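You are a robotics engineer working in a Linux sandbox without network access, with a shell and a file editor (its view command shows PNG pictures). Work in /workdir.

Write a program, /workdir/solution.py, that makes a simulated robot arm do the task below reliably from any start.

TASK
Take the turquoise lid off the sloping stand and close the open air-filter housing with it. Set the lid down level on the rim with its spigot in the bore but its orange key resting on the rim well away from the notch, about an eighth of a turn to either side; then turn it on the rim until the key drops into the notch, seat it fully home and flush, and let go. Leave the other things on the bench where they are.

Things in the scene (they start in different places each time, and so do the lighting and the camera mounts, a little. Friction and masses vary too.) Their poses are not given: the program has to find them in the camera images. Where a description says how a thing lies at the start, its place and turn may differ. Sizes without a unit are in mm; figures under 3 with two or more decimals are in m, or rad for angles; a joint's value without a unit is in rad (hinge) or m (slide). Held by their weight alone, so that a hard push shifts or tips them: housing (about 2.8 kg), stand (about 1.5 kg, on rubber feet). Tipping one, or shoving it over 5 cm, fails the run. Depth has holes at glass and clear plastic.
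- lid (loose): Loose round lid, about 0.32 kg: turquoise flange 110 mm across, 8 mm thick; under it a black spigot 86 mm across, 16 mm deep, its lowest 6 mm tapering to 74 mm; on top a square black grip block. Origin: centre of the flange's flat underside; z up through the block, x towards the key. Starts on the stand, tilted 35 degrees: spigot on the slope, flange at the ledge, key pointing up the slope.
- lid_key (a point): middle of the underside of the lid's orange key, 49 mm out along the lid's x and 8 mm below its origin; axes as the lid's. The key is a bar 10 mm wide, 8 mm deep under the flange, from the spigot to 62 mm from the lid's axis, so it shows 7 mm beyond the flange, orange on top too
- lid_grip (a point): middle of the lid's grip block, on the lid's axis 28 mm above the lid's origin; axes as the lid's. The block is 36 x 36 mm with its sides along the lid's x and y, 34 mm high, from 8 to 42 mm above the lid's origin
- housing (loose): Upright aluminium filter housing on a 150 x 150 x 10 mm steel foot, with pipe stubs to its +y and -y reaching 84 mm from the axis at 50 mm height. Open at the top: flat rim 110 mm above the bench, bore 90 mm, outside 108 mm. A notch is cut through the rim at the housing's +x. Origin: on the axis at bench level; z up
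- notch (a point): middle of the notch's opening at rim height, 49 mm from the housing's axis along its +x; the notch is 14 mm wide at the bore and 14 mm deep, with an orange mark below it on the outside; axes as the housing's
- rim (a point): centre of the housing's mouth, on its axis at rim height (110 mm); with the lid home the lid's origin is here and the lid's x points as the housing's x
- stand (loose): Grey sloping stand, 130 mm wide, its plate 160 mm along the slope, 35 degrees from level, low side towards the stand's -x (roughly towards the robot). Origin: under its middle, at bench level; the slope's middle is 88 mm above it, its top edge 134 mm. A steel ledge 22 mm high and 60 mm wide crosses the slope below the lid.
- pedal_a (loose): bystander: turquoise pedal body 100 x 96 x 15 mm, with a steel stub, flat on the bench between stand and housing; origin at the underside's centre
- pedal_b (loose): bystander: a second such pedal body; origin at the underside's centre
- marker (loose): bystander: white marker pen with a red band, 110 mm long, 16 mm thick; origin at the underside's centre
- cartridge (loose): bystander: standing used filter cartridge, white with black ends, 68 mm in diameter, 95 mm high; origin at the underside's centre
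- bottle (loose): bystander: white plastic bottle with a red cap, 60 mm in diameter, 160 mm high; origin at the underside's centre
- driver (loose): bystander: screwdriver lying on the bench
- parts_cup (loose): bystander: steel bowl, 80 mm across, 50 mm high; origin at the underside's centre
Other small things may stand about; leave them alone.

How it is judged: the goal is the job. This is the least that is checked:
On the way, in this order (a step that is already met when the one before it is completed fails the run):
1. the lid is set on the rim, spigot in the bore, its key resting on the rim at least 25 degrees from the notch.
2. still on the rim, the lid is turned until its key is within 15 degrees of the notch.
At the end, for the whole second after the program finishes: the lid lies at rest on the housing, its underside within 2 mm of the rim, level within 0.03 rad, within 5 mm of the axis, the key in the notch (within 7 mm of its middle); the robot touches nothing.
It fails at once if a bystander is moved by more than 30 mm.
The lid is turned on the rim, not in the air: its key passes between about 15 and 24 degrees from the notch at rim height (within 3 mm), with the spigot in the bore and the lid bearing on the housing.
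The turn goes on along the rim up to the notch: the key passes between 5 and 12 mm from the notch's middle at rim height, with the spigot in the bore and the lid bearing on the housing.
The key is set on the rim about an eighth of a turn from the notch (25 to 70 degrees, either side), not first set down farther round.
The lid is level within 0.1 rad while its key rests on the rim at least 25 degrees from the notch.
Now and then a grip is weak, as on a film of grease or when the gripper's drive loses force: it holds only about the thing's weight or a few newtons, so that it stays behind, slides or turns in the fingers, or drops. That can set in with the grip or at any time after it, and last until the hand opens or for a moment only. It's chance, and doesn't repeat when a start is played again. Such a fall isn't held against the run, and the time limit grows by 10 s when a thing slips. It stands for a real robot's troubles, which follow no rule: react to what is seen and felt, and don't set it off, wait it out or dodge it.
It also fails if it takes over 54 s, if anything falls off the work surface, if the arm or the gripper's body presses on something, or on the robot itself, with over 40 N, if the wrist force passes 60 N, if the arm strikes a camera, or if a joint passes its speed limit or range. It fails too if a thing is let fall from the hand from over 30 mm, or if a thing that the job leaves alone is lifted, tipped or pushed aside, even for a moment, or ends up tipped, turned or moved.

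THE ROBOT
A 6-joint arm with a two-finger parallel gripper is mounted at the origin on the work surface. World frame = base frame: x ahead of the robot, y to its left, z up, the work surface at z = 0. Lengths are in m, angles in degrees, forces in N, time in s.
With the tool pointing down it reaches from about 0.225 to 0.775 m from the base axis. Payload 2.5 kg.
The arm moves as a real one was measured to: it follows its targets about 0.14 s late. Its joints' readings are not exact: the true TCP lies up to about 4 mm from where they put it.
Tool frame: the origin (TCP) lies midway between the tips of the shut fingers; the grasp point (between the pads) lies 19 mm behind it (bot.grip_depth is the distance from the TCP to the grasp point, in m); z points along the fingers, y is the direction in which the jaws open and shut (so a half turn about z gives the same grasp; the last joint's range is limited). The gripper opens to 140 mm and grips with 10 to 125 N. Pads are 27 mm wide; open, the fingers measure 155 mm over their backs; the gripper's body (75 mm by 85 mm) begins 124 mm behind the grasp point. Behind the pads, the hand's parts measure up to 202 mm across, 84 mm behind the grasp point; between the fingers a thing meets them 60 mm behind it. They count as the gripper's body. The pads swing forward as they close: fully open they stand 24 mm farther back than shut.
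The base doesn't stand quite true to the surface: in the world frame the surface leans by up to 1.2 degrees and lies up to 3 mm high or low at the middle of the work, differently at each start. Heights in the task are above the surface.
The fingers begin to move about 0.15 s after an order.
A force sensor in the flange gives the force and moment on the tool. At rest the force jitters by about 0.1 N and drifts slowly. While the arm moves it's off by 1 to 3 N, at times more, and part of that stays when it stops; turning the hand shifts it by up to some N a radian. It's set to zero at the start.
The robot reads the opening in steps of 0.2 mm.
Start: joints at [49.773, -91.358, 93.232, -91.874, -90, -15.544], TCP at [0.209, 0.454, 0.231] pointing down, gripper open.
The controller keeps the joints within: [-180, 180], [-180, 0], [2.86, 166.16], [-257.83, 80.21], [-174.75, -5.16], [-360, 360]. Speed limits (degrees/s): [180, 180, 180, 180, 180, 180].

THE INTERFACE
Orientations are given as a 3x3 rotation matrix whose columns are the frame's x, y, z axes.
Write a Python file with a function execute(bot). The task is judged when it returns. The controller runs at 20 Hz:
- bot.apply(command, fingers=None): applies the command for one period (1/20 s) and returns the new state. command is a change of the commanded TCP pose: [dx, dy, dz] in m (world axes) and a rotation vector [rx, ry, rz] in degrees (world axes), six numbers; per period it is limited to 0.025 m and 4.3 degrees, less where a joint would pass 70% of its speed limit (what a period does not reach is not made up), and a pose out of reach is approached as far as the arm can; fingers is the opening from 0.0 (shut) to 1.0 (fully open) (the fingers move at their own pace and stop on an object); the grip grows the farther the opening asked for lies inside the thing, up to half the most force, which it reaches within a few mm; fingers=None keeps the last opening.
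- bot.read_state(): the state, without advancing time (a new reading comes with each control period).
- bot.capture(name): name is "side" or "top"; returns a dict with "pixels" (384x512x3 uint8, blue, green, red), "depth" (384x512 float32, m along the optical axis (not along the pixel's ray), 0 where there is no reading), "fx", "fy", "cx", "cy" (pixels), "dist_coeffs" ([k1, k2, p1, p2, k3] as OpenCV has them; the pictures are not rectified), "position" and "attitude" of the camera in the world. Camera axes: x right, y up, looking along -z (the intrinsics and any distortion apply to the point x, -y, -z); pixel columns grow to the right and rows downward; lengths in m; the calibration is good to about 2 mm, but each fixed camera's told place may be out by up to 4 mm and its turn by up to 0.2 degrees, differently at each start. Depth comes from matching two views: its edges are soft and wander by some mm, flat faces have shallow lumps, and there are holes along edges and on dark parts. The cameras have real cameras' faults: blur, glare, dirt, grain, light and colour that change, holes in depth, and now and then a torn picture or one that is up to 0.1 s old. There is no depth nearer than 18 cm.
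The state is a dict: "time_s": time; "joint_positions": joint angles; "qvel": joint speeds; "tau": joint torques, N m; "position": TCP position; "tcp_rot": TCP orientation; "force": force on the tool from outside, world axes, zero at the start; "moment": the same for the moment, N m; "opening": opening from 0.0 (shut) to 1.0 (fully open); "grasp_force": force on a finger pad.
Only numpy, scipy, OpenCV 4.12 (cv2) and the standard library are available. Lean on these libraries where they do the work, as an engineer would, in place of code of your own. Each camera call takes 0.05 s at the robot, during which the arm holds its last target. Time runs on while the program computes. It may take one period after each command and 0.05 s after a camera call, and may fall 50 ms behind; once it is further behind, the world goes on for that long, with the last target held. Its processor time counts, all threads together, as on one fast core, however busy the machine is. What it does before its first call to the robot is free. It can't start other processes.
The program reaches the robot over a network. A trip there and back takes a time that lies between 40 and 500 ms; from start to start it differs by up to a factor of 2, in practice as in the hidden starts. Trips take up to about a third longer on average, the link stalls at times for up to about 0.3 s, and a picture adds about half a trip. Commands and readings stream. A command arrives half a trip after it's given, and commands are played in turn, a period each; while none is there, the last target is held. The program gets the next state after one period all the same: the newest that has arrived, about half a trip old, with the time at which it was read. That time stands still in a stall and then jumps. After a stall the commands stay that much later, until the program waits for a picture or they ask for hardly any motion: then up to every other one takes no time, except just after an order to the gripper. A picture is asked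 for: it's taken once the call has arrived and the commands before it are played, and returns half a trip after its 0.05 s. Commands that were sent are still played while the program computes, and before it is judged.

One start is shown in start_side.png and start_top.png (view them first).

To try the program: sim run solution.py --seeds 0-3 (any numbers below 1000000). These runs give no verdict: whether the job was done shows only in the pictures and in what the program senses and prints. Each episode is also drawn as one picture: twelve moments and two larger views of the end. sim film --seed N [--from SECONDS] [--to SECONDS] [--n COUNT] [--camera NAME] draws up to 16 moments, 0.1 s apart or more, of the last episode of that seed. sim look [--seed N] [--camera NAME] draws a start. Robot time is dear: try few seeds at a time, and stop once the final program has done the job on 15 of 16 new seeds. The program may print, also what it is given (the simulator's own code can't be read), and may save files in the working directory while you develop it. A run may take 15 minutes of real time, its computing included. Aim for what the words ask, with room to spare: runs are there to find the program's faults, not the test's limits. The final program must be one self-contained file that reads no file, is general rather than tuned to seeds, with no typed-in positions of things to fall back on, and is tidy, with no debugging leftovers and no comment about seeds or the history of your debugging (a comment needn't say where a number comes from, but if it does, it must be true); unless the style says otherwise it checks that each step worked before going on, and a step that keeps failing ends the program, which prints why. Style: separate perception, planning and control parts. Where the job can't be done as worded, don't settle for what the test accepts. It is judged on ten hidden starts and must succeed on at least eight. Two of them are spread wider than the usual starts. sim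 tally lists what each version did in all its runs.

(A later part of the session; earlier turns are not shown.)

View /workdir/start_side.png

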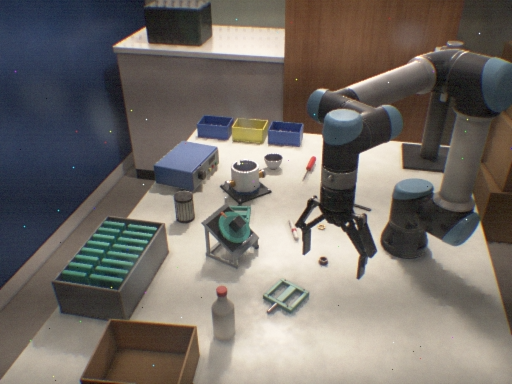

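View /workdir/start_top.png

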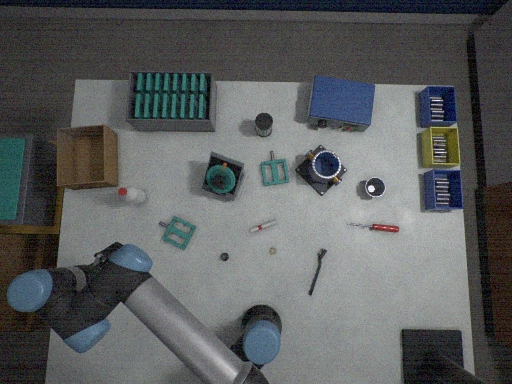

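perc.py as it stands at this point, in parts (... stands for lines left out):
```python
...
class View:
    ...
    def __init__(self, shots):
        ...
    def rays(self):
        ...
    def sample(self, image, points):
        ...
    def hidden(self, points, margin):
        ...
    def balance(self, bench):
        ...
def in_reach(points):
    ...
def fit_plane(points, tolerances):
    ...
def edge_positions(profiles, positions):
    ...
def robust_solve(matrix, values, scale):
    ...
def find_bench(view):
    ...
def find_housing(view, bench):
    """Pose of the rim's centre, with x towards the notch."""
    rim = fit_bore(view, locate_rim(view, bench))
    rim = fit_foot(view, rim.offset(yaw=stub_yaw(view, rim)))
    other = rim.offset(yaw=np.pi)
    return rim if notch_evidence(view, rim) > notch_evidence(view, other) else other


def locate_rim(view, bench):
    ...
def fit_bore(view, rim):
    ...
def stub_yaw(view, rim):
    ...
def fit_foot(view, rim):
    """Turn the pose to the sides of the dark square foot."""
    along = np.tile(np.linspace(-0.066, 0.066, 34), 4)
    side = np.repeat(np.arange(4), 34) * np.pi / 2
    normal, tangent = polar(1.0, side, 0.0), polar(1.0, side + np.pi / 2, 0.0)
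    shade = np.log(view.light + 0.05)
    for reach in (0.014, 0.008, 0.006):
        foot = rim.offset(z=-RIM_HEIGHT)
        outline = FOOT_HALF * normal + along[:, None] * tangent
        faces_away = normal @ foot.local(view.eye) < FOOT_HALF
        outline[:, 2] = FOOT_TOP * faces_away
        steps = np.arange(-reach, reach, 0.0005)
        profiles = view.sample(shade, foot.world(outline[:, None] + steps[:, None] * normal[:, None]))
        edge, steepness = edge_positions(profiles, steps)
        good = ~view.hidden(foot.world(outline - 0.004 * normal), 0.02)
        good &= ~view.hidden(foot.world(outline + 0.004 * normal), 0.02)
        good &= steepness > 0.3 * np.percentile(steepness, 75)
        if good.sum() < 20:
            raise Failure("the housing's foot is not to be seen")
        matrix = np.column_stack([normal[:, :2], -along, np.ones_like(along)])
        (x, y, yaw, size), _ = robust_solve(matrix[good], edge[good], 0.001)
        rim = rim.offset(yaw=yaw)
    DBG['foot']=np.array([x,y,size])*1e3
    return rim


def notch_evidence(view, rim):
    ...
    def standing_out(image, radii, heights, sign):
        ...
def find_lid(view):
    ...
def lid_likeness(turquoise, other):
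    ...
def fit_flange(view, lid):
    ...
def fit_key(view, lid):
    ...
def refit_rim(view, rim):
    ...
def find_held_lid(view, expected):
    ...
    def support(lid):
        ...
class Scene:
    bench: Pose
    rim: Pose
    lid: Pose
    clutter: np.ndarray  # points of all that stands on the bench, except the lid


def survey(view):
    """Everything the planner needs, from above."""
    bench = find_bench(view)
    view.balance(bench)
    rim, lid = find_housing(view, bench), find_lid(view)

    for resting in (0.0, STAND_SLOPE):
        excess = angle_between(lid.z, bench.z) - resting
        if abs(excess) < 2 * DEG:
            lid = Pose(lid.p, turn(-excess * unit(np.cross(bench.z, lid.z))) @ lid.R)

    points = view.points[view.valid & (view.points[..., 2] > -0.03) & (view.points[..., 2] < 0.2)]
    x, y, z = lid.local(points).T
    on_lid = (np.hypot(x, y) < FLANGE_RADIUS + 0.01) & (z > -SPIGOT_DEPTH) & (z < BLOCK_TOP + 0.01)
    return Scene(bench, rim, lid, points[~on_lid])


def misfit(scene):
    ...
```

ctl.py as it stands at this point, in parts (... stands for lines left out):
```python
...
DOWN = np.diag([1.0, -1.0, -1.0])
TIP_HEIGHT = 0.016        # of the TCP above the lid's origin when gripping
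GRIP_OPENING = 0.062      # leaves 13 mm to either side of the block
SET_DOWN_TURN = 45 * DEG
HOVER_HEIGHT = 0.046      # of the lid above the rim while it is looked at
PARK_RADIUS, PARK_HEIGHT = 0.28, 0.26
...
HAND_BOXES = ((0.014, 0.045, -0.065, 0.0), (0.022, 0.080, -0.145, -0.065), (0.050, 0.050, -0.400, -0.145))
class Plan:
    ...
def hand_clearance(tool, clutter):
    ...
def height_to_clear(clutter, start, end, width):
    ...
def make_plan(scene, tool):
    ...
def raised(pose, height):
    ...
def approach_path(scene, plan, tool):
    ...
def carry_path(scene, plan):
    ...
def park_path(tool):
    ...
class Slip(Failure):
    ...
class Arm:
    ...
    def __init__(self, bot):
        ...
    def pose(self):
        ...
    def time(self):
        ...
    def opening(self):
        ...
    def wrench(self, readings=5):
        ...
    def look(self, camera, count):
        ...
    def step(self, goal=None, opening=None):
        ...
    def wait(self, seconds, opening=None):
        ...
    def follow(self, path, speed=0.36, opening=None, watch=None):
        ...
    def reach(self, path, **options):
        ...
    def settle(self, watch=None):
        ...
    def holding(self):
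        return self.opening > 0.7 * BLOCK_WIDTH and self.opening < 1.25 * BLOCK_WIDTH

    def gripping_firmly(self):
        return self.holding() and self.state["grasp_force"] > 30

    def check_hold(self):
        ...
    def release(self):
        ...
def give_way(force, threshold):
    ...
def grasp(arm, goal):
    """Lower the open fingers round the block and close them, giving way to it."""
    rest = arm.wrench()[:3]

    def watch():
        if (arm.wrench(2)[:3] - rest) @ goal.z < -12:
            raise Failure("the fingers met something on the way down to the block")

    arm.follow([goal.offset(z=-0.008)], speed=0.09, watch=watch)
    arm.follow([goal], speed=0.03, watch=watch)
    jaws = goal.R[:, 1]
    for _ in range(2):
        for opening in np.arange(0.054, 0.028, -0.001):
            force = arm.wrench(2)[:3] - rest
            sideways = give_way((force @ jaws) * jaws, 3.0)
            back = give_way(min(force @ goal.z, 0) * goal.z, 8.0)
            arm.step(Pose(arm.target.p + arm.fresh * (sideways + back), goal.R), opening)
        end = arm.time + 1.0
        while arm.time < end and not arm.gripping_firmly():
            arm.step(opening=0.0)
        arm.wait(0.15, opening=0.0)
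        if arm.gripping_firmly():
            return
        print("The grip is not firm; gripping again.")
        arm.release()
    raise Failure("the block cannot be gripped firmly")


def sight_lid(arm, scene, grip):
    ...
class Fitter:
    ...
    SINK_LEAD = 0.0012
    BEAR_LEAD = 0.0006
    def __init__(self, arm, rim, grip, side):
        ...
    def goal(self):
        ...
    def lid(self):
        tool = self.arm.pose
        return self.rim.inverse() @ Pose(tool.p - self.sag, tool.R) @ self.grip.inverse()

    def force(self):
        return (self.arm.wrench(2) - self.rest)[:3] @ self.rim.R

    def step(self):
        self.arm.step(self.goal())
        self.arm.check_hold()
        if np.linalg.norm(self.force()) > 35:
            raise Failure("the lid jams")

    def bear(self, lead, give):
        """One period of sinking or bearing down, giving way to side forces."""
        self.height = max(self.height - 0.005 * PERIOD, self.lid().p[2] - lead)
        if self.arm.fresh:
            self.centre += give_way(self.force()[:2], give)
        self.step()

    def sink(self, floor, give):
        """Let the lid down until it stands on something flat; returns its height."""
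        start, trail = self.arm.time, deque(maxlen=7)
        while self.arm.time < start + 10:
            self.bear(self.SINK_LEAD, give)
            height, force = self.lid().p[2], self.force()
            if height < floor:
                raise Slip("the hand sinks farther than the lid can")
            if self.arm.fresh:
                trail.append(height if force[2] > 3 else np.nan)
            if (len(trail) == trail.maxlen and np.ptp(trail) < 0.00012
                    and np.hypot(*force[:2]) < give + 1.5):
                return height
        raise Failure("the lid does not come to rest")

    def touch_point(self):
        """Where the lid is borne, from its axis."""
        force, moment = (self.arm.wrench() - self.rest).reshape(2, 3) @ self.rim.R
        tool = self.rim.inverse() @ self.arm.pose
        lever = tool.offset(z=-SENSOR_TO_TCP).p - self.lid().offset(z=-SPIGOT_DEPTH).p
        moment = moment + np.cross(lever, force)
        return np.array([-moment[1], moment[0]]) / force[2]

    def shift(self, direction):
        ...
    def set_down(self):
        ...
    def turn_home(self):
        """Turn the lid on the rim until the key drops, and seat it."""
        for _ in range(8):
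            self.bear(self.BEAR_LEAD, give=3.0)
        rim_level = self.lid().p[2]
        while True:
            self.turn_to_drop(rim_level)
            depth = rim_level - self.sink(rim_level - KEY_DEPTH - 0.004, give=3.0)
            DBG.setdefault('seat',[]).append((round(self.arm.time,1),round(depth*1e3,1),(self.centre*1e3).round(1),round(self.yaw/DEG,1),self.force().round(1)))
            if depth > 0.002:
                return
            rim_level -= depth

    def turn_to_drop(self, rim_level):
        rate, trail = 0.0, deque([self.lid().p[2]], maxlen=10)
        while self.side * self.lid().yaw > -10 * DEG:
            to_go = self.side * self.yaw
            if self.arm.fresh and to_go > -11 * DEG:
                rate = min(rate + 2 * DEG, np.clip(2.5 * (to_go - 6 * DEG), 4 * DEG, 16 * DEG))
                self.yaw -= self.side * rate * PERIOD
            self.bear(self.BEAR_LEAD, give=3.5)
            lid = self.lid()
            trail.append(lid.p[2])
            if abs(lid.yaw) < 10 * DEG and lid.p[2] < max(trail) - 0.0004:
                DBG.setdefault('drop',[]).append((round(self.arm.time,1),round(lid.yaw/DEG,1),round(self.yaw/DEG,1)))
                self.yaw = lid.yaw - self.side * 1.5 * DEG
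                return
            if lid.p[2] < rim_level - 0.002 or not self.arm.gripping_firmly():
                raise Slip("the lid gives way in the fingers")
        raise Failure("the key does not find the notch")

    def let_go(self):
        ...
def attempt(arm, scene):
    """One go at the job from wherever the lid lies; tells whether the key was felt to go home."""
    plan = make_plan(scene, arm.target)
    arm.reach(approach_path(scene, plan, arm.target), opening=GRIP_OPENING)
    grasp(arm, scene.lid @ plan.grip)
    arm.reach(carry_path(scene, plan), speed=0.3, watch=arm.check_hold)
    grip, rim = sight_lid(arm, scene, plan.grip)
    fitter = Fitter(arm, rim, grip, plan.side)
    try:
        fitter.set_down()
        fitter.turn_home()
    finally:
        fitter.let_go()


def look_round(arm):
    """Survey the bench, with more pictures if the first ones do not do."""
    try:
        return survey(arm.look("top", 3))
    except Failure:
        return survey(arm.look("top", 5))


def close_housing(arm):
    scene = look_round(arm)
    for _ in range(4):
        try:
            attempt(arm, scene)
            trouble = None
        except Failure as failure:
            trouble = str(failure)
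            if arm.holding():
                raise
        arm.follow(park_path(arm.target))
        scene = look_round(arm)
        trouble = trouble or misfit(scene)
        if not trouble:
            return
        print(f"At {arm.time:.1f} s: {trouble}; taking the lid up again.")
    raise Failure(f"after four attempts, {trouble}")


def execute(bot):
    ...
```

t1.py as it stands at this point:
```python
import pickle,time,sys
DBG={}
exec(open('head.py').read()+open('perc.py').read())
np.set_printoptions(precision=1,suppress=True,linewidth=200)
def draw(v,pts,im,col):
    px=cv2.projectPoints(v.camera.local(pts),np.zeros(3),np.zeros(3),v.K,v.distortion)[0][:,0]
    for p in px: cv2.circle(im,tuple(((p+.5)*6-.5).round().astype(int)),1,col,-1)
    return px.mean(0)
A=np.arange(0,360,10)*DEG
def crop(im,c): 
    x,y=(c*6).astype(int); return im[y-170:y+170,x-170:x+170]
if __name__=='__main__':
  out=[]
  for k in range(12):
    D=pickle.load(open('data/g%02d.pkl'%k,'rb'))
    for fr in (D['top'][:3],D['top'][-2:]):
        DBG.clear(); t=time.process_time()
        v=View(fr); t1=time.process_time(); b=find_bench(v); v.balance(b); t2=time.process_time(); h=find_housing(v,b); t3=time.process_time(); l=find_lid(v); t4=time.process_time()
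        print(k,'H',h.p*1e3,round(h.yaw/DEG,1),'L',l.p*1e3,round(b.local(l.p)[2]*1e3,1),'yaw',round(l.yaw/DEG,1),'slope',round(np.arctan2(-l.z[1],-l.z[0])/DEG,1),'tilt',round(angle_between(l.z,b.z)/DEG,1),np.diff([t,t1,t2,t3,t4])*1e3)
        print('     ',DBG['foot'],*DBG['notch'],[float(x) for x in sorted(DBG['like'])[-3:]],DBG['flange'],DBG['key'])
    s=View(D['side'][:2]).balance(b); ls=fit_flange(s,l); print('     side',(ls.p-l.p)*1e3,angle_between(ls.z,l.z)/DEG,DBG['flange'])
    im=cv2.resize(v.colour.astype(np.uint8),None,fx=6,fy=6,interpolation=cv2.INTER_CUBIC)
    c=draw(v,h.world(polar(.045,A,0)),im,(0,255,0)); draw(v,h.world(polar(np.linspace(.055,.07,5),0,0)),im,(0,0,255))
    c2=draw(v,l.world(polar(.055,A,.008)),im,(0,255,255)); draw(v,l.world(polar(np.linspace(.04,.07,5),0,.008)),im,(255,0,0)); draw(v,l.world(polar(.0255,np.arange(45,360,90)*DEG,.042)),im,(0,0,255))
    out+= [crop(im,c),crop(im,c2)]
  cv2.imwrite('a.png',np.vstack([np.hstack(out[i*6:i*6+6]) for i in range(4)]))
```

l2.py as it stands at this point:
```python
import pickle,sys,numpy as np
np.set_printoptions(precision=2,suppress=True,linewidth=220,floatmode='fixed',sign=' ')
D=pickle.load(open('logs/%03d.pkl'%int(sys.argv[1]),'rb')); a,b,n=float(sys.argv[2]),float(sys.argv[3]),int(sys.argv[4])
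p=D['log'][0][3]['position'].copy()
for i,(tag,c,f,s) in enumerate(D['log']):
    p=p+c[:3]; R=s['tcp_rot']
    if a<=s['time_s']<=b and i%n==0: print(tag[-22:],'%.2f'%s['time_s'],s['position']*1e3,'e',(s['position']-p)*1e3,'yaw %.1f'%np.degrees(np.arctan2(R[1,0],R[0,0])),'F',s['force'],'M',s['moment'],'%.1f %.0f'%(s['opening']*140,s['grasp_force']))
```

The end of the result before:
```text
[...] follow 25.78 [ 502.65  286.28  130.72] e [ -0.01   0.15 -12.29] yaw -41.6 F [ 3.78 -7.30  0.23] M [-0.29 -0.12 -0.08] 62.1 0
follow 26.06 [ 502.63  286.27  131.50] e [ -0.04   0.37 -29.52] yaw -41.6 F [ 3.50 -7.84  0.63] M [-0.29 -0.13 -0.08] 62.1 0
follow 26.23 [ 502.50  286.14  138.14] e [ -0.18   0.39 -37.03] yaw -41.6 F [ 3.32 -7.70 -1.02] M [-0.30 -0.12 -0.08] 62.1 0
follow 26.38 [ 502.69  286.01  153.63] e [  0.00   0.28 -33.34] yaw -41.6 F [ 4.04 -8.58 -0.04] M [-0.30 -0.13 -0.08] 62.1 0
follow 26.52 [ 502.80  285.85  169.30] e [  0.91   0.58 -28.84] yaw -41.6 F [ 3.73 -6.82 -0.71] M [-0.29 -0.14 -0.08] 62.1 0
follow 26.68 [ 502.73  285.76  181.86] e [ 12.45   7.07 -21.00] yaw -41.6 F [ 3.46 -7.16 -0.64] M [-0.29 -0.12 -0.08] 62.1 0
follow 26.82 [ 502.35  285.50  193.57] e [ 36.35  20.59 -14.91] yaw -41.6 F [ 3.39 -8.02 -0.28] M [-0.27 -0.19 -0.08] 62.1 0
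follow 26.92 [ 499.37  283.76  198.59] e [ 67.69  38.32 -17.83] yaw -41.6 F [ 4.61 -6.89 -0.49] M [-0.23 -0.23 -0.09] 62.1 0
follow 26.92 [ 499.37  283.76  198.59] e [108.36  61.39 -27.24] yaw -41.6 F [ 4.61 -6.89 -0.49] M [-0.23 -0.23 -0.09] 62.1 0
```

```bash
cd /workdir; cat > ed.py <<'E'
def sub(f,*pairs):
    s=open(f).read()
    for a,b in zip(pairs[::2],pairs[1::2]):
        assert s.count(a)==1,(s.count(a),a)
        s=s.replace(a,b)
    open(f,'w').write(s)
E
python3 - <<'E'
from ed import sub
sub('perc.py',
"    rim = fit_foot(view, rim.offset(yaw=stub_yaw(view, rim)))\n","    rim = Pose(rim.p, fit_foot(view, rim.offset(yaw=stub_yaw(view, rim))).R)\n",
'"""Turn the pose to the sides of the dark square foot."""','"""Fit the pose to the sides of the dark square foot, which show with the lid on too."""',
"rim = rim.offset(yaw=yaw)\n    DBG","rim = rim.offset(x, y, yaw=yaw)\n    DBG",
'''def survey(view):
    """Everything the planner needs, from above."""
    bench = find_bench(view)
    view.balance(bench)
    rim, lid = find_housing(view, bench), find_lid(view)
''','''def survey(view, before=None):
    """Everything the planner needs, from above; the housing is followed from an earlier scene."""
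    bench = before.bench if before else find_bench(view)
    view.balance(bench)
    rim = fit_foot(view, before.rim) if before else find_housing(view, bench)
    lid = find_lid(view)
''')
sub('ctl.py',
'''        return self.opening > 0.7 * BLOCK_WIDTH and self.opening < 1.25 * BLOCK_WIDTH
''','''        return 0.7 * BLOCK_WIDTH < self.opening < 1.5 * BLOCK_WIDTH
''',
'''return self.holding() and self.state["grasp_force"] > 30''','''return abs(self.opening - BLOCK_WIDTH) < 0.005 and self.state["grasp_force"] > 30''',
'''    arm.follow([goal.offset(z=-0.008)], speed=0.09, watch=watch)
    arm.follow([goal], speed=0.03, watch=watch)
''','''    arm.follow([goal.offset(z=-0.008), goal], speed=0.09, watch=watch)
''',
'''    def step(self):
        self.arm.step(self.goal())''','''    def lever(self):
        """From the force sensor to the middle of the spigot's end."""
        sensor = (self.rim.inverse() @ self.arm.pose).offset(z=-SENSOR_TO_TCP)
        return self.lid().offset(z=-SPIGOT_DEPTH).p - sensor.p

    def side_force(self):
        """Once the hand has turned, the force reading is off; the moment then tells it better."""
        force, moment = (self.arm.wrench(2) - self.rest).reshape(2, 3) @ self.rim.R
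        if abs(self.yaw - self.side * SET_DOWN_TURN) < 3 * DEG:
            return force[:2]
        lever = self.lever()
        return (np.array([moment[1], -moment[0]]) + lever[:2] * force[2]) / lever[2]

    def step(self):
        self.arm.step(self.goal())''',
"give_way(self.force()[:2], give)","give_way(self.side_force(), give)",
'''        start, trail = self.arm.time, deque(maxlen=7)
''','''        start, trail, touched = self.arm.time, deque(maxlen=7), self.lid().p
''',
'''            height, force = self.lid().p[2], self.force()
            if height < floor:
                raise Slip("the hand sinks farther than the lid can")
            if self.arm.fresh:
                trail.append(height if force[2] > 3 else np.nan)
            if (len(trail) == trail.maxlen and np.ptp(trail) < 0.00012
                    and np.hypot(*force[:2]) < give + 1.5):
                return height
''','''            place, borne = self.lid().p, self.force()[2] > 3
            if not borne:
                touched = place
            # Borne by the taper, the lid sinks only as far as it moves sideways.
            unexplained = touched[2] - place[2] - np.hypot(*(touched - place)[:2])
            if place[2] < floor or unexplained > 0.0035:
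                raise Slip("the hand sinks farther than the lid can")
            if self.arm.fresh:
                trail.append(place[2] if borne else np.nan)
            if (len(trail) == trail.maxlen and np.ptp(trail) < 0.00012
                    and np.linalg.norm(self.side_force()) < give + 1.5):
                return place[2]
''',
'''        tool = self.rim.inverse() @ self.arm.pose
        lever = tool.offset(z=-SENSOR_TO_TCP).p - self.lid().offset(z=-SPIGOT_DEPTH).p
        moment = moment + np.cross(lever, force)
''','''        moment = moment - np.cross(self.lever(), force)
''',
'''            depth = rim_level - self.sink(rim_level - KEY_DEPTH - 0.004, give=3.0)
''','''            try:
                depth = rim_level - self.sink(rim_level - KEY_DEPTH - 0.004, give=2.5)
            except Slip as slip:
                print(f"Over the notch {slip}; the camera will tell whether it is home.")
                return
''',
"self.bear(self.BEAR_LEAD, give=3.5)","self.bear(self.BEAR_LEAD, give=2.5)",
"self.bear(self.BEAR_LEAD, give=3.0)","self.bear(self.BEAR_LEAD, give=2.5)",
"self.side * 1.5 * DEG","self.side * 2.5 * DEG",
"def look_round(arm):","def look_round(arm, before=None):",
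'arm.look("top", 3))','arm.look("top", 3), before)','arm.look("top", 5))','arm.look("top", 5), before)',
'''        scene = look_round(arm)
        trouble =''','''        scene = look_round(arm, scene)
        trouble =''',
'''lid lies; tells whether the key was felt to go home."""''','''lid lies."""''')
E
cat head.py perc.py ctl.py wrap.py > dev.py; sim run dev.py --seeds 3-10 | grep -v drawn
```

```text
seed 3: ran (30.92 s, 0.46 s of it while the program computed)
  peaks (forces smoothed over 0.04 s; joint_speed as a share of its limit): {'wrist_N': 15.1, 'joint_speed': 0.4}
  printed:
    The lid is home at 28.9 s.
    log 3
      sight (array([-1.8,  3.8,  2.8]), array([-3.2,  0.1, -0.2]), 1.8)
      land [(18.3, 9.1, array([-0.5,  0.7]), array([ 12., -32.]), array([-0.6,  1.3, 11.1]))]
      drop [(23.0, -2.3, -1.3)]
      seat [(25.3, 7.3, array([-0.5,  0.7]), 0.2, array([-1. ,  4. , 11.7]))]
      misfit (array([-0.9,  0.4, -0.4]), 0.0, -0.7)
      room 0.012
seed 4: ran (59.18 s, 0.79 s of it while the program computed)
  peaks (forces smoothed over 0.04 s; joint_speed as a share of its limit): {'wrist_N': 12.11, 'joint_speed': 0.5}
  printed:
    The spigot seems to stand on the rim; feeling for the bore.
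    The spigot seems to stand on the rim; feeling for the bore.
    At 32.4 s: the key does not find the notch; taking the lid up again.
    The lid is home at 57.2 s.
    log 8
      sight (array([-2.1,  0.3, -1.6]), array([-2.1, -0.3,  0. ]), 0.0)
      land [(15.0, 15.2, array([-0.2, -0.4]), array([20., 32.]), array([-0.6, -1.9,  9.6])), (18.5, 15.5, array([-1.9, -4.4]), array([ 9., 38.]), array([ 0.7, -0.7,  8.4])), (20.9, 15.2, array([-1.4, -3.5]), array([35., 45.]), array([-1.1, -1.4,  9.2])), (47.1, 7.6, array([-0.4, -0.4]), array([45., 50.]), array([-1.2, -1.1,  9.2]))]
      drop [(51.1, 5.7, 4.5)]
      seat [(53.3, 6.6, array([-0.8, -0.4]), 3.2, array([-3.7,  2.1, 12.4]))]
      misfit (array([ 0. , -2.1,  0.6]), 0.0, 3.1)
      room 0.012
seed 5: stopped at 54.00 s: out of time (54.0 s, 0.78 s of it while the program computed)
  peaks (forces smoothed over 0.04 s; joint_speed as a share of its limit): {'wrist_N': 8.83, 'joint_speed': 0.36}
  printed:
    The lid has swung 6 degrees in the fingers; allowing for it.
    The spigot seems to stand on the rim; feeling for the bore.
    The spigot seems to stand on the rim; feeling for the bore.
    The spigot seems to stand on the rim; feeling for the bore.
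    The spigot seems to stand on the rim; feeling for the bore.
    The spigot seems to stand on the rim; feeling for the bore.
    At 35.2 s: the spigot does not find the bore; taking the lid up again.
    The lid has swung 6 degrees in the fingers; allowing for it.
    The spigot seems to stand on the rim; feeling for the bore.
    The spigot seems to stand on the rim; feeling for the bore.
    The spigot seems to stand on the rim; feeling for the bore.
    log 5
      sight (array([-1.6,  0.6,  0.3]), array([-6.6,  0. , -0. ]), 5.9)
      land [(16.7, 16.3, array([-1.9,  1.8]), array([ 35., -34.]), array([-0.4,  0.8,  9.9])), (19.9, 16.7, array([-5.9,  5.7]), array([ 29., -39.]), array([-1. ,  0.3, 10.4])), (23.2, 17.1, array([-9.7, 10.4]), array([ 39., -45.]), array([-1.7,  0.7,  9.9])), (26.4, 17.4, array([-13.5,  14.6]), array([ 25., -18.]), array([-1.8,  0.1, 10.6])), (29.4, 18.0, array([-18.1,  17.9]), array([-7.,  6.]), array([-0.8, -0.5, 11.4])), (47.3, 14.3, array([-0.1,  0. ]), array([ 36., -36.]), array([-1.7,  0.6, 10.4])), (50.4, 14.8, array([-4.2,  3.9]), array([ 43., -13.]), array([-1.6, -0.3, 10.5])), (53.5, 15.2, array([-9.7,  5.6]), array([ 20., -30.]), array([-1.6,  0.7, 10.8]))]
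      drop None
      seat None
      misfit None
      room 0.012
seed 6: ran (29.93 s, 0.51 s of it while the program computed)
  peaks (forces smoothed over 0.04 s; joint_speed as a share of its limit): {'wrist_N': 13.85, 'joint_speed': 0.34}
  printed:
    The lid is home at 28.0 s.
    log 4
      sight (array([-2.7, -1.2, -3.2]), array([-0.7, -1.4,  0. ]), 0.8)
      land [(18.6, 6.4, array([-0.6, -0.2]), array([36., 22.]), array([-1.6, -0.5, 12.7]))]
      drop [(22.6, 6.0, 4.9)]
      seat [(24.8, 7.6, array([-1.1,  1. ]), 3.5, array([-2.8, -2.3, 16.4]))]
      misfit (array([-0.2, -1.7,  0.1]), 0.0, 3.2)
      room 0.012
seed 7: ran (27.72 s, 0.52 s of it while the program computed)
  peaks (forces smoothed over 0.04 s; joint_speed as a share of its limit): {'wrist_N': 11.88, 'joint_speed': 0.44}
  printed:
    The lid is home at 25.7 s.
    log 6
      sight (array([ 0.6,  1.1, -1.9]), array([-2.5,  0.3, -0. ]), -1.2)
      land [(16.1, 8.4, array([-0.3, -0.1]), array([45., 45.]), array([-2.2, -0.8, 10.3]))]
      drop [(19.8, 6.0, 5.1)]
      seat [(21.8, 6.9, array([-1.1,  0.3]), 3.5, array([-3.2, -1.7, 12.3]))]
      misfit (array([-0.3, -1.4,  0.1]), 0.0, 2.9)
      room 0.012
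seed 8: ran (34.49 s, 0.5 s of it while the program computed)
  peaks (forces smoothed over 0.04 s; joint_speed as a share of its limit): {'wrist_N': 13.51, 'joint_speed': 0.44}
  printed:
    The lid is home at 32.3 s.
    log 7
      sight (array([ 0.3, -1.8, -0.8]), array([-2.1,  0.9,  0. ]), -0.2)
      land [(21.0, 7.5, array([-1. ,  0.7]), array([ 43., -40.]), array([ 1.2, -0.4,  8.4]))]
      drop [(26.0, -1.2, -0.1)]
      seat [(28.6, 7.6, array([-1. ,  0.7]), 1.3, array([-4.9, -2. , 12.6]))]
      misfit (array([-1.4,  0.2,  0.2]), 0.0, -0.1)
      room 0.012
seed 9: ran (29.2 s, 0.39 s of it while the program computed)
  peaks (forces smoothed over 0.04 s; joint_speed as a share of its limit): {'wrist_N': 11.63, 'joint_speed': 0.46}
  printed:
    The lid is home at 27.1 s.
    log 9
      sight (array([-0.9,  3.1,  1.8]), array([-1.5,  0.2,  0. ]), 0.3)
      land [(16.7, 8.2, array([-0.7,  0.7]), array([ 40., -23.]), array([-0.7,  0.2,  8. ]))]
      drop [(21.0, -4.1, -3.5)]
      seat [(23.2, 6.8, array([-0.7,  0.7]), -1.6, array([0.4, 1.5, 9.3]))]
      misfit (array([0.8, 1.2, 0.3]), 0.0, -1.4)
      room 0.012
seed 10: ran (32.61 s, 0.62 s of it while the program computed)
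  peaks (forces smoothed over 0.04 s; joint_speed as a share of its limit): {'wrist_N': 12.46, 'joint_speed': 0.44}
  printed:
    The lid is home at 30.4 s.
    log 10
      sight (array([ 3.3,  0.2, -2. ]), array([-2. , -0.6,  0. ]), 0.2)
      land [(19.5, 7.7, array([-0.5, -0.4]), array([39., 53.]), array([-1.1, -1.4,  9.5]))]
      drop [(23.3, 6.0, 4.7)]
      seat [(26.4, 7.8, array([-0.5, -0.4]), 3.5, array([-1.7, -0.1, 11. ]))]
      misfit (array([-1.1, -1.6,  0.5]), 0.0, 2.3)
      room 0.012
8 run
```

```bash
cd /workdir; cat > t3.py <<'E'
exec(open('t1.py').read().split("if __name__")[0]); exec(open('ctl.py').read())
def groups(D):
    g=[]
    for n,i,c in D['pics']:
        if g and g[-1][:2]==[n,i]: g[-1][2].append(c)
        else: g.append([n,i,[c]])
    return g
def cases(ks):
  for k in ks:
    D=pickle.load(open('logs/%03d.pkl'%k,'rb')); G=groups(D); sc=survey(View(G[0][2]))
    for n,i,cs in G:
        if n!='side': continue
        st=D['log'][i-1][3]; tool=Pose(st['position'],st['tcp_rot'])
        yield k,D,sc,View(cs).balance(sc.bench),tool@Pose(np.array([0,0,TIP_HEIGHT]),DOWN).inverse()
if __name__=='__main__':
  out=[]
  for k,D,sc,v,exp in cases(map(int,sys.argv[1:])):
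    l=find_held_lid(v,exp); r=refit_rim(v,sc.rim)
    print(k,'lid',(l.p-exp.p)*1e3,'rim',(r.p-sc.rim.p)*1e3,'diff',(l.p-exp.p-r.p+sc.rim.p)*1e3,rotvec(l.R@exp.R.T)/DEG,DBG['flange'],DBG['wall'])
    im=cv2.resize(v.colour.astype(np.uint8),None,fx=6,fy=6,interpolation=cv2.INTER_CUBIC)
    c=draw(v,l.world(polar(.055,A,.008)),im,(0,255,255)); draw(v,r.world(polar(.054,A,0)),im,(0,0,255)); x,y=(c*6).astype(int); out.append(cv2.resize(im[y-130:y+200,x-165:x+165],(480,480)))
  while len(out)%4: out.append(out[0]*0)
  cv2.imwrite('a.png',np.vstack([np.hstack(out[i:i+4]) for i in range(0,len(out),4)]))
E
OMP_NUM_THREADS=1 python3 t3.py 8 5 3 4 6 7 9 10 0 1; python3 l2.py 8 6 31 8
```

View /workdir/a.png

```text
8 lid [ 4.9  0.9 -7.1] rim [ 4.5  5.3 -3.3] diff [ 0.4 -4.4 -3.9] [-3.9 -0.1  0.1] (78, 199, -1.3, 1.05) (435, 2.4)
8 lid [ 0.5  3.9 -4.7] rim [ 2.9  3.9 -3.5] diff [-2.4 -0.1 -1.2] [-2.3 -0.3  0. ] (77, 199, -1.3, 0.88) (437, 2.3)
5 lid [-0.   2.9  2. ] rim [ 2.9 -0.1  1.1] diff [-3.   2.9  0.9] [-6.4 -1.3 -0.1] (74, 135, -2.8, 0.31) (298, 2.9)
5 lid [-0.7  1.8  1.8] rim [1.6 0.9 1.2] diff [-2.3  1.   0.7] [-6.6 -0.  -0. ] (74, 134, -2.6, 0.33) (287, 2.9)
3 lid [-3.1  3.9  1.3] rim [-1.4  0.2 -1.7] diff [-1.7  3.7  3. ] [-3.2  0.  -0.2] (74, 109, -2.3, 0.56) (259, 2.6)
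4 lid [ 0.1  3.1 -3.2] rim [ 2.5  4.3 -0.2] diff [-2.4 -1.1 -3. ] [-0.7 -1.4  0. ] (72, 222, -1.4, 0.65) (429, 2.2)
6 lid [ 8.5  0.7 -2.7] rim [ 7.7 -0.3 -1. ] diff [ 0.7  1.  -1.7] [-2.6  0.3 -0. ] (74, 133, -2.4, 0.48) (304, 2.5)
7 lid [-2.2 -3.6  0.8] rim [-2.7 -1.9  1.4] diff [ 0.5 -1.7 -0.6] [-2.1  0.8  0. ] (69, 255, -2.5, 0.52) (465, 2.0)
9 lid [ 1.6  7.3 -8.9] rim [  2.3   4.3 -10.9] diff [-0.7  3.   2. ] [-1.5  0.1  0. ] (71, 118, -2.3, 0.41) (269, 2.6)
10 lid [ 1.8  4.5 -5.4] rim [-1.7  4.3 -3.7] diff [ 3.5  0.2 -1.7] [-2.1 -0.7  0. ] (76, 181, -2.1, 0.41) (416, 2.6)
0 lid [-4.2 -1.  -3.4] rim [-6.3 -3.8 -4.7] diff [2.1 2.8 1.3] [-2.6  0.1  0. ] (67, 299, -1.8, 0.47) (530, 1.9)
1 lid [ 5.2  5.8 -2. ] rim [ 1.4  4.4 -2. ] diff [ 3.8  1.4 -0. ] [-1.4 -1.5 -0. ] (76, 286, -2.0, 0.36) (487, 1.9)
grasp/follow 6.06 [ 645.55 -129.24  122.29] e [-4.08  0.57  5.99] yaw -8.0 F [ 0.41  3.72 -1.84] M [ 0.25  1.08  0.02] 62.1 0
grasp/follow/settle 6.43 [ 650.26 -129.89  115.30] e [-0.12  0.02  0.09] yaw -8.0 F [-0.32  2.48 -0.93] M [ 0.23  1.09  0.01] 62.1 0
grasp 6.84 [ 650.37 -129.90  115.22] e [ 0.00  0.00 -0.00] yaw -8.0 F [-0.04  3.01 -1.09] M [ 0.23  1.09  0.01] 52.5 0
grasp 7.25 [ 650.37 -129.90  115.21] e [ 0.00  0.00 -0.01] yaw -8.0 F [-0.21  2.92 -0.71] M [ 0.24  1.08  0.02] 44.3 0
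grasp 7.66 [ 650.46 -129.77  115.32] e [ 0.09  0.14  0.11] yaw -8.0 F [-0.16  3.49 -0.18] M [ 0.30  0.99  0.06] 36.3 0
follow 8.05 [ 650.41 -129.84  115.66] e [ 1.85 -0.18 -2.24] yaw -8.0 F [-8.57  6.20  5.89] M [ 0.79  2.18  0.26] 33.5 61
follow 8.45 [ 637.90 -128.15  132.70] e [  9.18  -1.24 -16.58] yaw -8.0 F [-0.55  3.47 -4.81] M [ 0.33  1.68  0.02] 33.5 61
follow 8.85 [ 630.27 -127.31  157.06] e [ -2.50   0.11 -15.15] yaw -8.1 F [-1.03  4.18 -4.83] M [ 0.30  1.43  0.00] 33.5 61
follow 9.26 [ 636.09 -127.42  184.36] e [ -1.69 -13.30  -9.24] yaw -8.1 F [ 0.75  2.28 -3.01] M [ 0.03  0.30 -0.04] 33.5 61
follow 9.66 [640.24 -77.51 194.06] e [ -2.80 -51.21  -0.59] yaw -5.1 F [ 0.61  2.16 -2.11] M [-0.02 -0.02 -0.03] 33.5 61
follow 10.06 [ 646.25   26.43  194.35] e [ -2.54 -47.39  -0.30] yaw 1.4 F [-0.21  2.56 -3.15] M [ 0.14 -0.03 -0.02] 33.5 61
follow 10.45 [ 650.12   97.74  193.78] e [-0.43 -6.86 10.26] yaw 5.9 F [-0.07  3.82 -2.48] M [ 0.28 -0.02 -0.02] 33.5 61
follow/settle 10.84 [ 650.32  104.59  173.73] e [-0.24 -0.01  1.16] yaw 6.3 F [ 0.17  2.32 -2.71] M [ 0.08 -0.03 -0.02] 33.5 61
__init__/follow 11.77 [ 650.39  105.20  171.45] e [ 0.18 -3.08  4.03] yaw 6.3 F [ 0.33  2.68 -2.28] M [ 0.06 -0.04 -0.02] 32.7 69
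__init__/follow 12.17 [ 649.90  108.81  161.40] e [-0.08 -0.00  7.28] yaw 6.3 F [ 0.35  3.01 -1.97] M [ 0.09 -0.02 -0.03] 32.7 69
__init__/follow/settle 12.57 [ 649.74  108.81  151.48] e [-0.21  0.00 -0.16] yaw 6.3 F [-0.04  2.85 -2.46] M [ 0.08 -0.03 -0.02] 32.7 69
set_down/sink 12.97 [ 649.77  108.81  151.30] e [-0.17  0.01  0.16] yaw 6.3 F [ 0.18  3.08 -2.23] M [ 0.08 -0.02 -0.02] 32.7 69
set_down/sink 13.36 [ 649.75  108.81  149.96] e [-0.17  0.01  0.66] yaw 6.3 F [ 0.12  3.09 -2.31] M [ 0.10 -0.02 -0.03] 32.7 69
set_down/sink 13.75 [ 649.72  108.80  148.18] e [-0.17  0.01  0.63] yaw 6.3 F [ 0.38  2.82 -2.55] M [ 0.09 -0.03 -0.03] 32.7 69
set_down/sink 14.18 [ 649.74  108.78  146.36] e [-0.12 -0.01  0.66] yaw 6.3 F [ 0.36  2.82 -0.52] M [ 0.02  0.04 -0.02] 32.7 69
set_down/sink 14.57 [ 650.03  108.65  145.71] e [ 0.23 -0.10  0.81] yaw 6.3 F [-1.56  2.04  5.48] M [-0.23  0.34  0.02] 32.7 69
set_down/sink 14.97 [ 649.99  108.54  145.53] e [ 0.48 -0.05  0.84] yaw 6.3 F [-1.29  1.89  7.22] M [-0.17  0.21  0.02] 32.7 70
set_down/shift 15.38 [ 649.43  108.60  146.55] e [-0.11 -0.01 -0.32] yaw 6.3 F [ 0.31  2.74 -2.28] M [ 0.07 -0.08 -0.03] 32.7 69
set_down/shift 15.77 [ 648.69  108.36  146.59] e [ 0.65  0.29 -0.30] yaw 6.3 F [ 0.09  2.78 -2.12] M [ 0.10 -0.08 -0.02] 32.7 69
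set_down/shift 16.17 [ 647.28  107.85  146.65] e [ 0.75  0.33 -0.27] yaw 6.3 F [ 0.01  2.96 -1.88] M [ 0.10 -0.10 -0.02] 32.7 69
set_down/shift 16.57 [ 646.01  107.34  146.72] e [ 0.99  0.36 -0.22] yaw 6.3 F [ 1.06  2.85 -1.97] M [ 0.05 -0.36 -0.03] 32.7 69
set_down/shift 16.98 [ 644.95  106.74  147.09] e [ 0.68  0.03  0.14] yaw 6.3 F [ 3.95  2.47 -0.48] M [ 0.06 -1.35 -0.06] 32.7 69
set_down/sink 17.37 [ 644.85  106.67  147.12] e [ 0.14 -0.01  0.81] yaw 6.3 F [ 4.08  2.98  0.34] M [ 0.10 -1.42 -0.06] 32.7 69
set_down/sink 17.77 [ 645.53  106.53  146.41] e [ 0.10 -0.09  0.78] yaw 6.3 F [ 2.71  2.57  2.53] M [-0.09 -0.81 -0.03] 32.7 69
set_down/sink 18.18 [ 645.99  106.50  145.96] e [ 0.39 -0.07  0.80] yaw 6.3 F [ 0.72  2.29  4.96] M [-0.03 -0.39 -0.02] 32.7 69
set_down/shift 18.57 [ 646.09  106.49  145.81] e [ 0.47 -0.09 -1.36] yaw 6.3 F [ 0.39  2.18  6.04] M [-0.03 -0.36 -0.01] 32.7 70
set_down/shift 18.97 [ 645.59  106.55  146.90] e [ 0.12  0.09 -0.26] yaw 6.3 F [ 1.16  2.79 -2.09] M [ 0.03 -0.33 -0.03] 32.7 69
set_down/shift 19.37 [ 645.06  106.07  147.12] e [ 0.87  0.57 -0.07] yaw 6.3 F [ 2.65  3.32 -1.22] M [ 0.25 -0.82 -0.05] 32.7 69
set_down/sink 19.77 [ 644.40  105.43  147.53] e [-2.37 -1.47  0.94] yaw 6.3 F [ 3.45  3.81  0.03] M [ 0.41 -1.36 -0.04] 32.7 69
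set_down/sink 20.18 [ 646.92  106.92  146.12] e [ 0.03 -0.02  0.72] yaw 6.3 F [-0.60  2.86  2.05] M [ 0.06  0.07 -0.03] 32.7 69
set_down/sink 20.57 [ 647.14  106.93  145.68] e [ 0.32 -0.00  0.82] yaw 6.3 F [-1.46  2.90  5.53] M [ 0.09  0.15 -0.02] 32.7 69
turn_home 20.98 [ 647.09  106.91  145.51] e [ 0.47 -0.01  0.24] yaw 6.3 F [-1.92  2.55  6.60] M [ 0.07  0.06 -0.03] 32.7 70
turn_home/turn_to_drop 21.37 [ 647.08  106.90  145.79] e [ 0.45 -0.01  0.29] yaw 6.3 F [ 1.12  3.33  2.31] M [ 0.13 -0.85 -0.04] 32.7 69
turn_home/turn_to_drop 21.77 [ 646.89  107.13  145.93] e [ 0.26  0.22  0.26] yaw 4.9 F [ 0.28  4.32  2.64] M [ 0.57 -0.38  0.04] 32.7 69
turn_home/turn_to_drop 22.16 [ 646.86  107.09  145.99] e [ 0.23  0.20  0.25] yaw -0.8 F [ 0.77  3.94  1.95] M [ 0.49 -0.40  0.03] 32.7 69
turn_home/turn_to_drop 22.57 [ 646.86  107.05  146.02] e [ 0.23  0.18  0.26] yaw -7.5 F [ 0.90  4.14  1.69] M [ 0.46 -0.43  0.04] 32.7 69
turn_home/turn_to_drop 22.97 [ 646.86  107.01  146.04] e [ 0.23  0.15  0.26] yaw -13.8 F [ 1.36  4.25  1.46] M [ 0.39 -0.45  0.02] 32.7 69
turn_home/turn_to_drop 23.37 [ 646.95  107.01  146.09] e [ 0.33  0.17  0.27] yaw -20.2 F [ 2.04  4.20  0.93] M [ 0.43 -0.80  0.03] 32.7 69
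turn_home/turn_to_drop 23.75 [ 647.16  107.09  146.22] e [ 0.36  0.17  0.25] yaw -26.3 F [ 4.55  5.69  1.20] M [ 0.67 -1.36  0.03] 32.7 69
turn_home/turn_to_drop 24.17 [ 647.51  107.31  146.36] e [ 0.22  0.16  0.26] yaw -30.5 F [ 4.27  5.98  0.91] M [ 0.76 -1.24  0.03] 32.7 69
turn_home/turn_to_drop 24.57 [ 647.81  107.49  146.32] e [ 0.22  0.17  0.25] yaw -32.3 F [ 4.02  6.07  0.41] M [ 0.67 -1.01  0.01] 32.7 69
turn_home/turn_to_drop 24.98 [ 648.04  107.65  146.24] e [ 0.24  0.20  0.25] yaw -33.9 F [ 3.75  5.84  0.20] M [ 0.71 -1.01  0.01] 32.7 69
turn_home/turn_to_drop 25.37 [ 648.23  107.79  146.17] e [ 0.23  0.21  0.25] yaw -35.5 F [ 3.72  5.59  0.37] M [ 0.72 -0.99  0.01] 32.7 69
turn_home/turn_to_drop 25.76 [ 648.43  107.91  146.10] e [ 0.22  0.21  0.25] yaw -37.1 F [ 4.28  5.90  0.73] M [ 0.74 -0.99  0.01] 32.7 69
turn_home/turn_to_drop 26.18 [ 648.62  108.12  145.98] e [ 0.23  0.28  0.25] yaw -38.6 F [ 4.37  6.42  0.27] M [ 0.91 -1.07  0.01] 32.7 69
turn_home/turn_to_drop 26.57 [ 648.87  108.26  145.92] e [ 0.20  0.21  0.25] yaw -40.1 F [ 3.47  6.16  0.47] M [ 0.78 -1.00  0.01] 32.7 69
turn_home/turn_to_drop 26.97 [ 649.12  108.39  145.89] e [ 0.24  0.20  0.25] yaw -41.7 F [ 3.45  6.19  0.32] M [ 0.71 -0.96  0.02] 32.7 69
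turn_home/turn_to_drop 27.37 [ 649.31  108.51  145.89] e [ 0.26  0.20  0.26] yaw -43.3 F [ 4.05  6.53  1.22] M [ 0.68 -0.98  0.02] 32.7 69
turn_home/turn_to_drop 27.77 [ 649.49  108.61  145.88] e [ 0.27  0.20  0.26] yaw -44.9 F [ 3.60  5.64  0.77] M [ 0.65 -0.99  0.03] 32.7 69
turn_home/turn_to_drop 28.18 [ 649.67  108.71  145.88] e [ 0.27  0.20  0.26] yaw -46.5 F [ 3.25  5.81  0.68] M [ 0.66 -0.99  0.02] 32.7 69
turn_home/turn_to_drop 28.57 [ 649.83  108.82  145.87] e [ 0.27  0.22  0.26] yaw -48.0 F [ 3.53  5.34  1.12] M [ 0.64 -0.98  0.02] 32.7 69
let_go/wait 28.97 [ 649.90  108.86  146.04] e [ 0.24  0.20 -0.18] yaw -49.4 F [ 3.09  5.31  0.16] M [ 0.48 -0.70 -0.02] 32.7 69
let_go/release 29.37 [ 649.60  108.75  146.08] e [-0.05  0.10 -0.14] yaw -49.6 F [ 1.90  4.67 -0.21] M [ 0.20 -0.05 -0.06] 38.5 0
follow 29.77 [ 649.58  108.66  146.59] e [ -0.24  -0.04 -11.92] yaw -49.6 F [ 1.65  4.31 -0.63] M [ 0.14 -0.09 -0.06] 62.1 0
follow 30.17 [ 650.25  108.79  179.97] e [ -0.00  -0.05 -14.19] yaw -49.6 F [ 2.00  3.93  0.28] M [ 0.12 -0.09 -0.06] 62.1 0
follow 30.56 [ 646.86  108.22  199.69] e [23.26  3.85 -4.58] yaw -49.6 F [ 3.39  4.64 -0.17] M [ 0.16 -0.22 -0.07] 62.1 0
follow 30.97 [ 582.53   97.32  211.13] e [60.02  9.88 -9.36] yaw -49.6 F [ 2.91  5.04 -1.09] M [ 0.14 -0.16 -0.06] 62.1 0
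```

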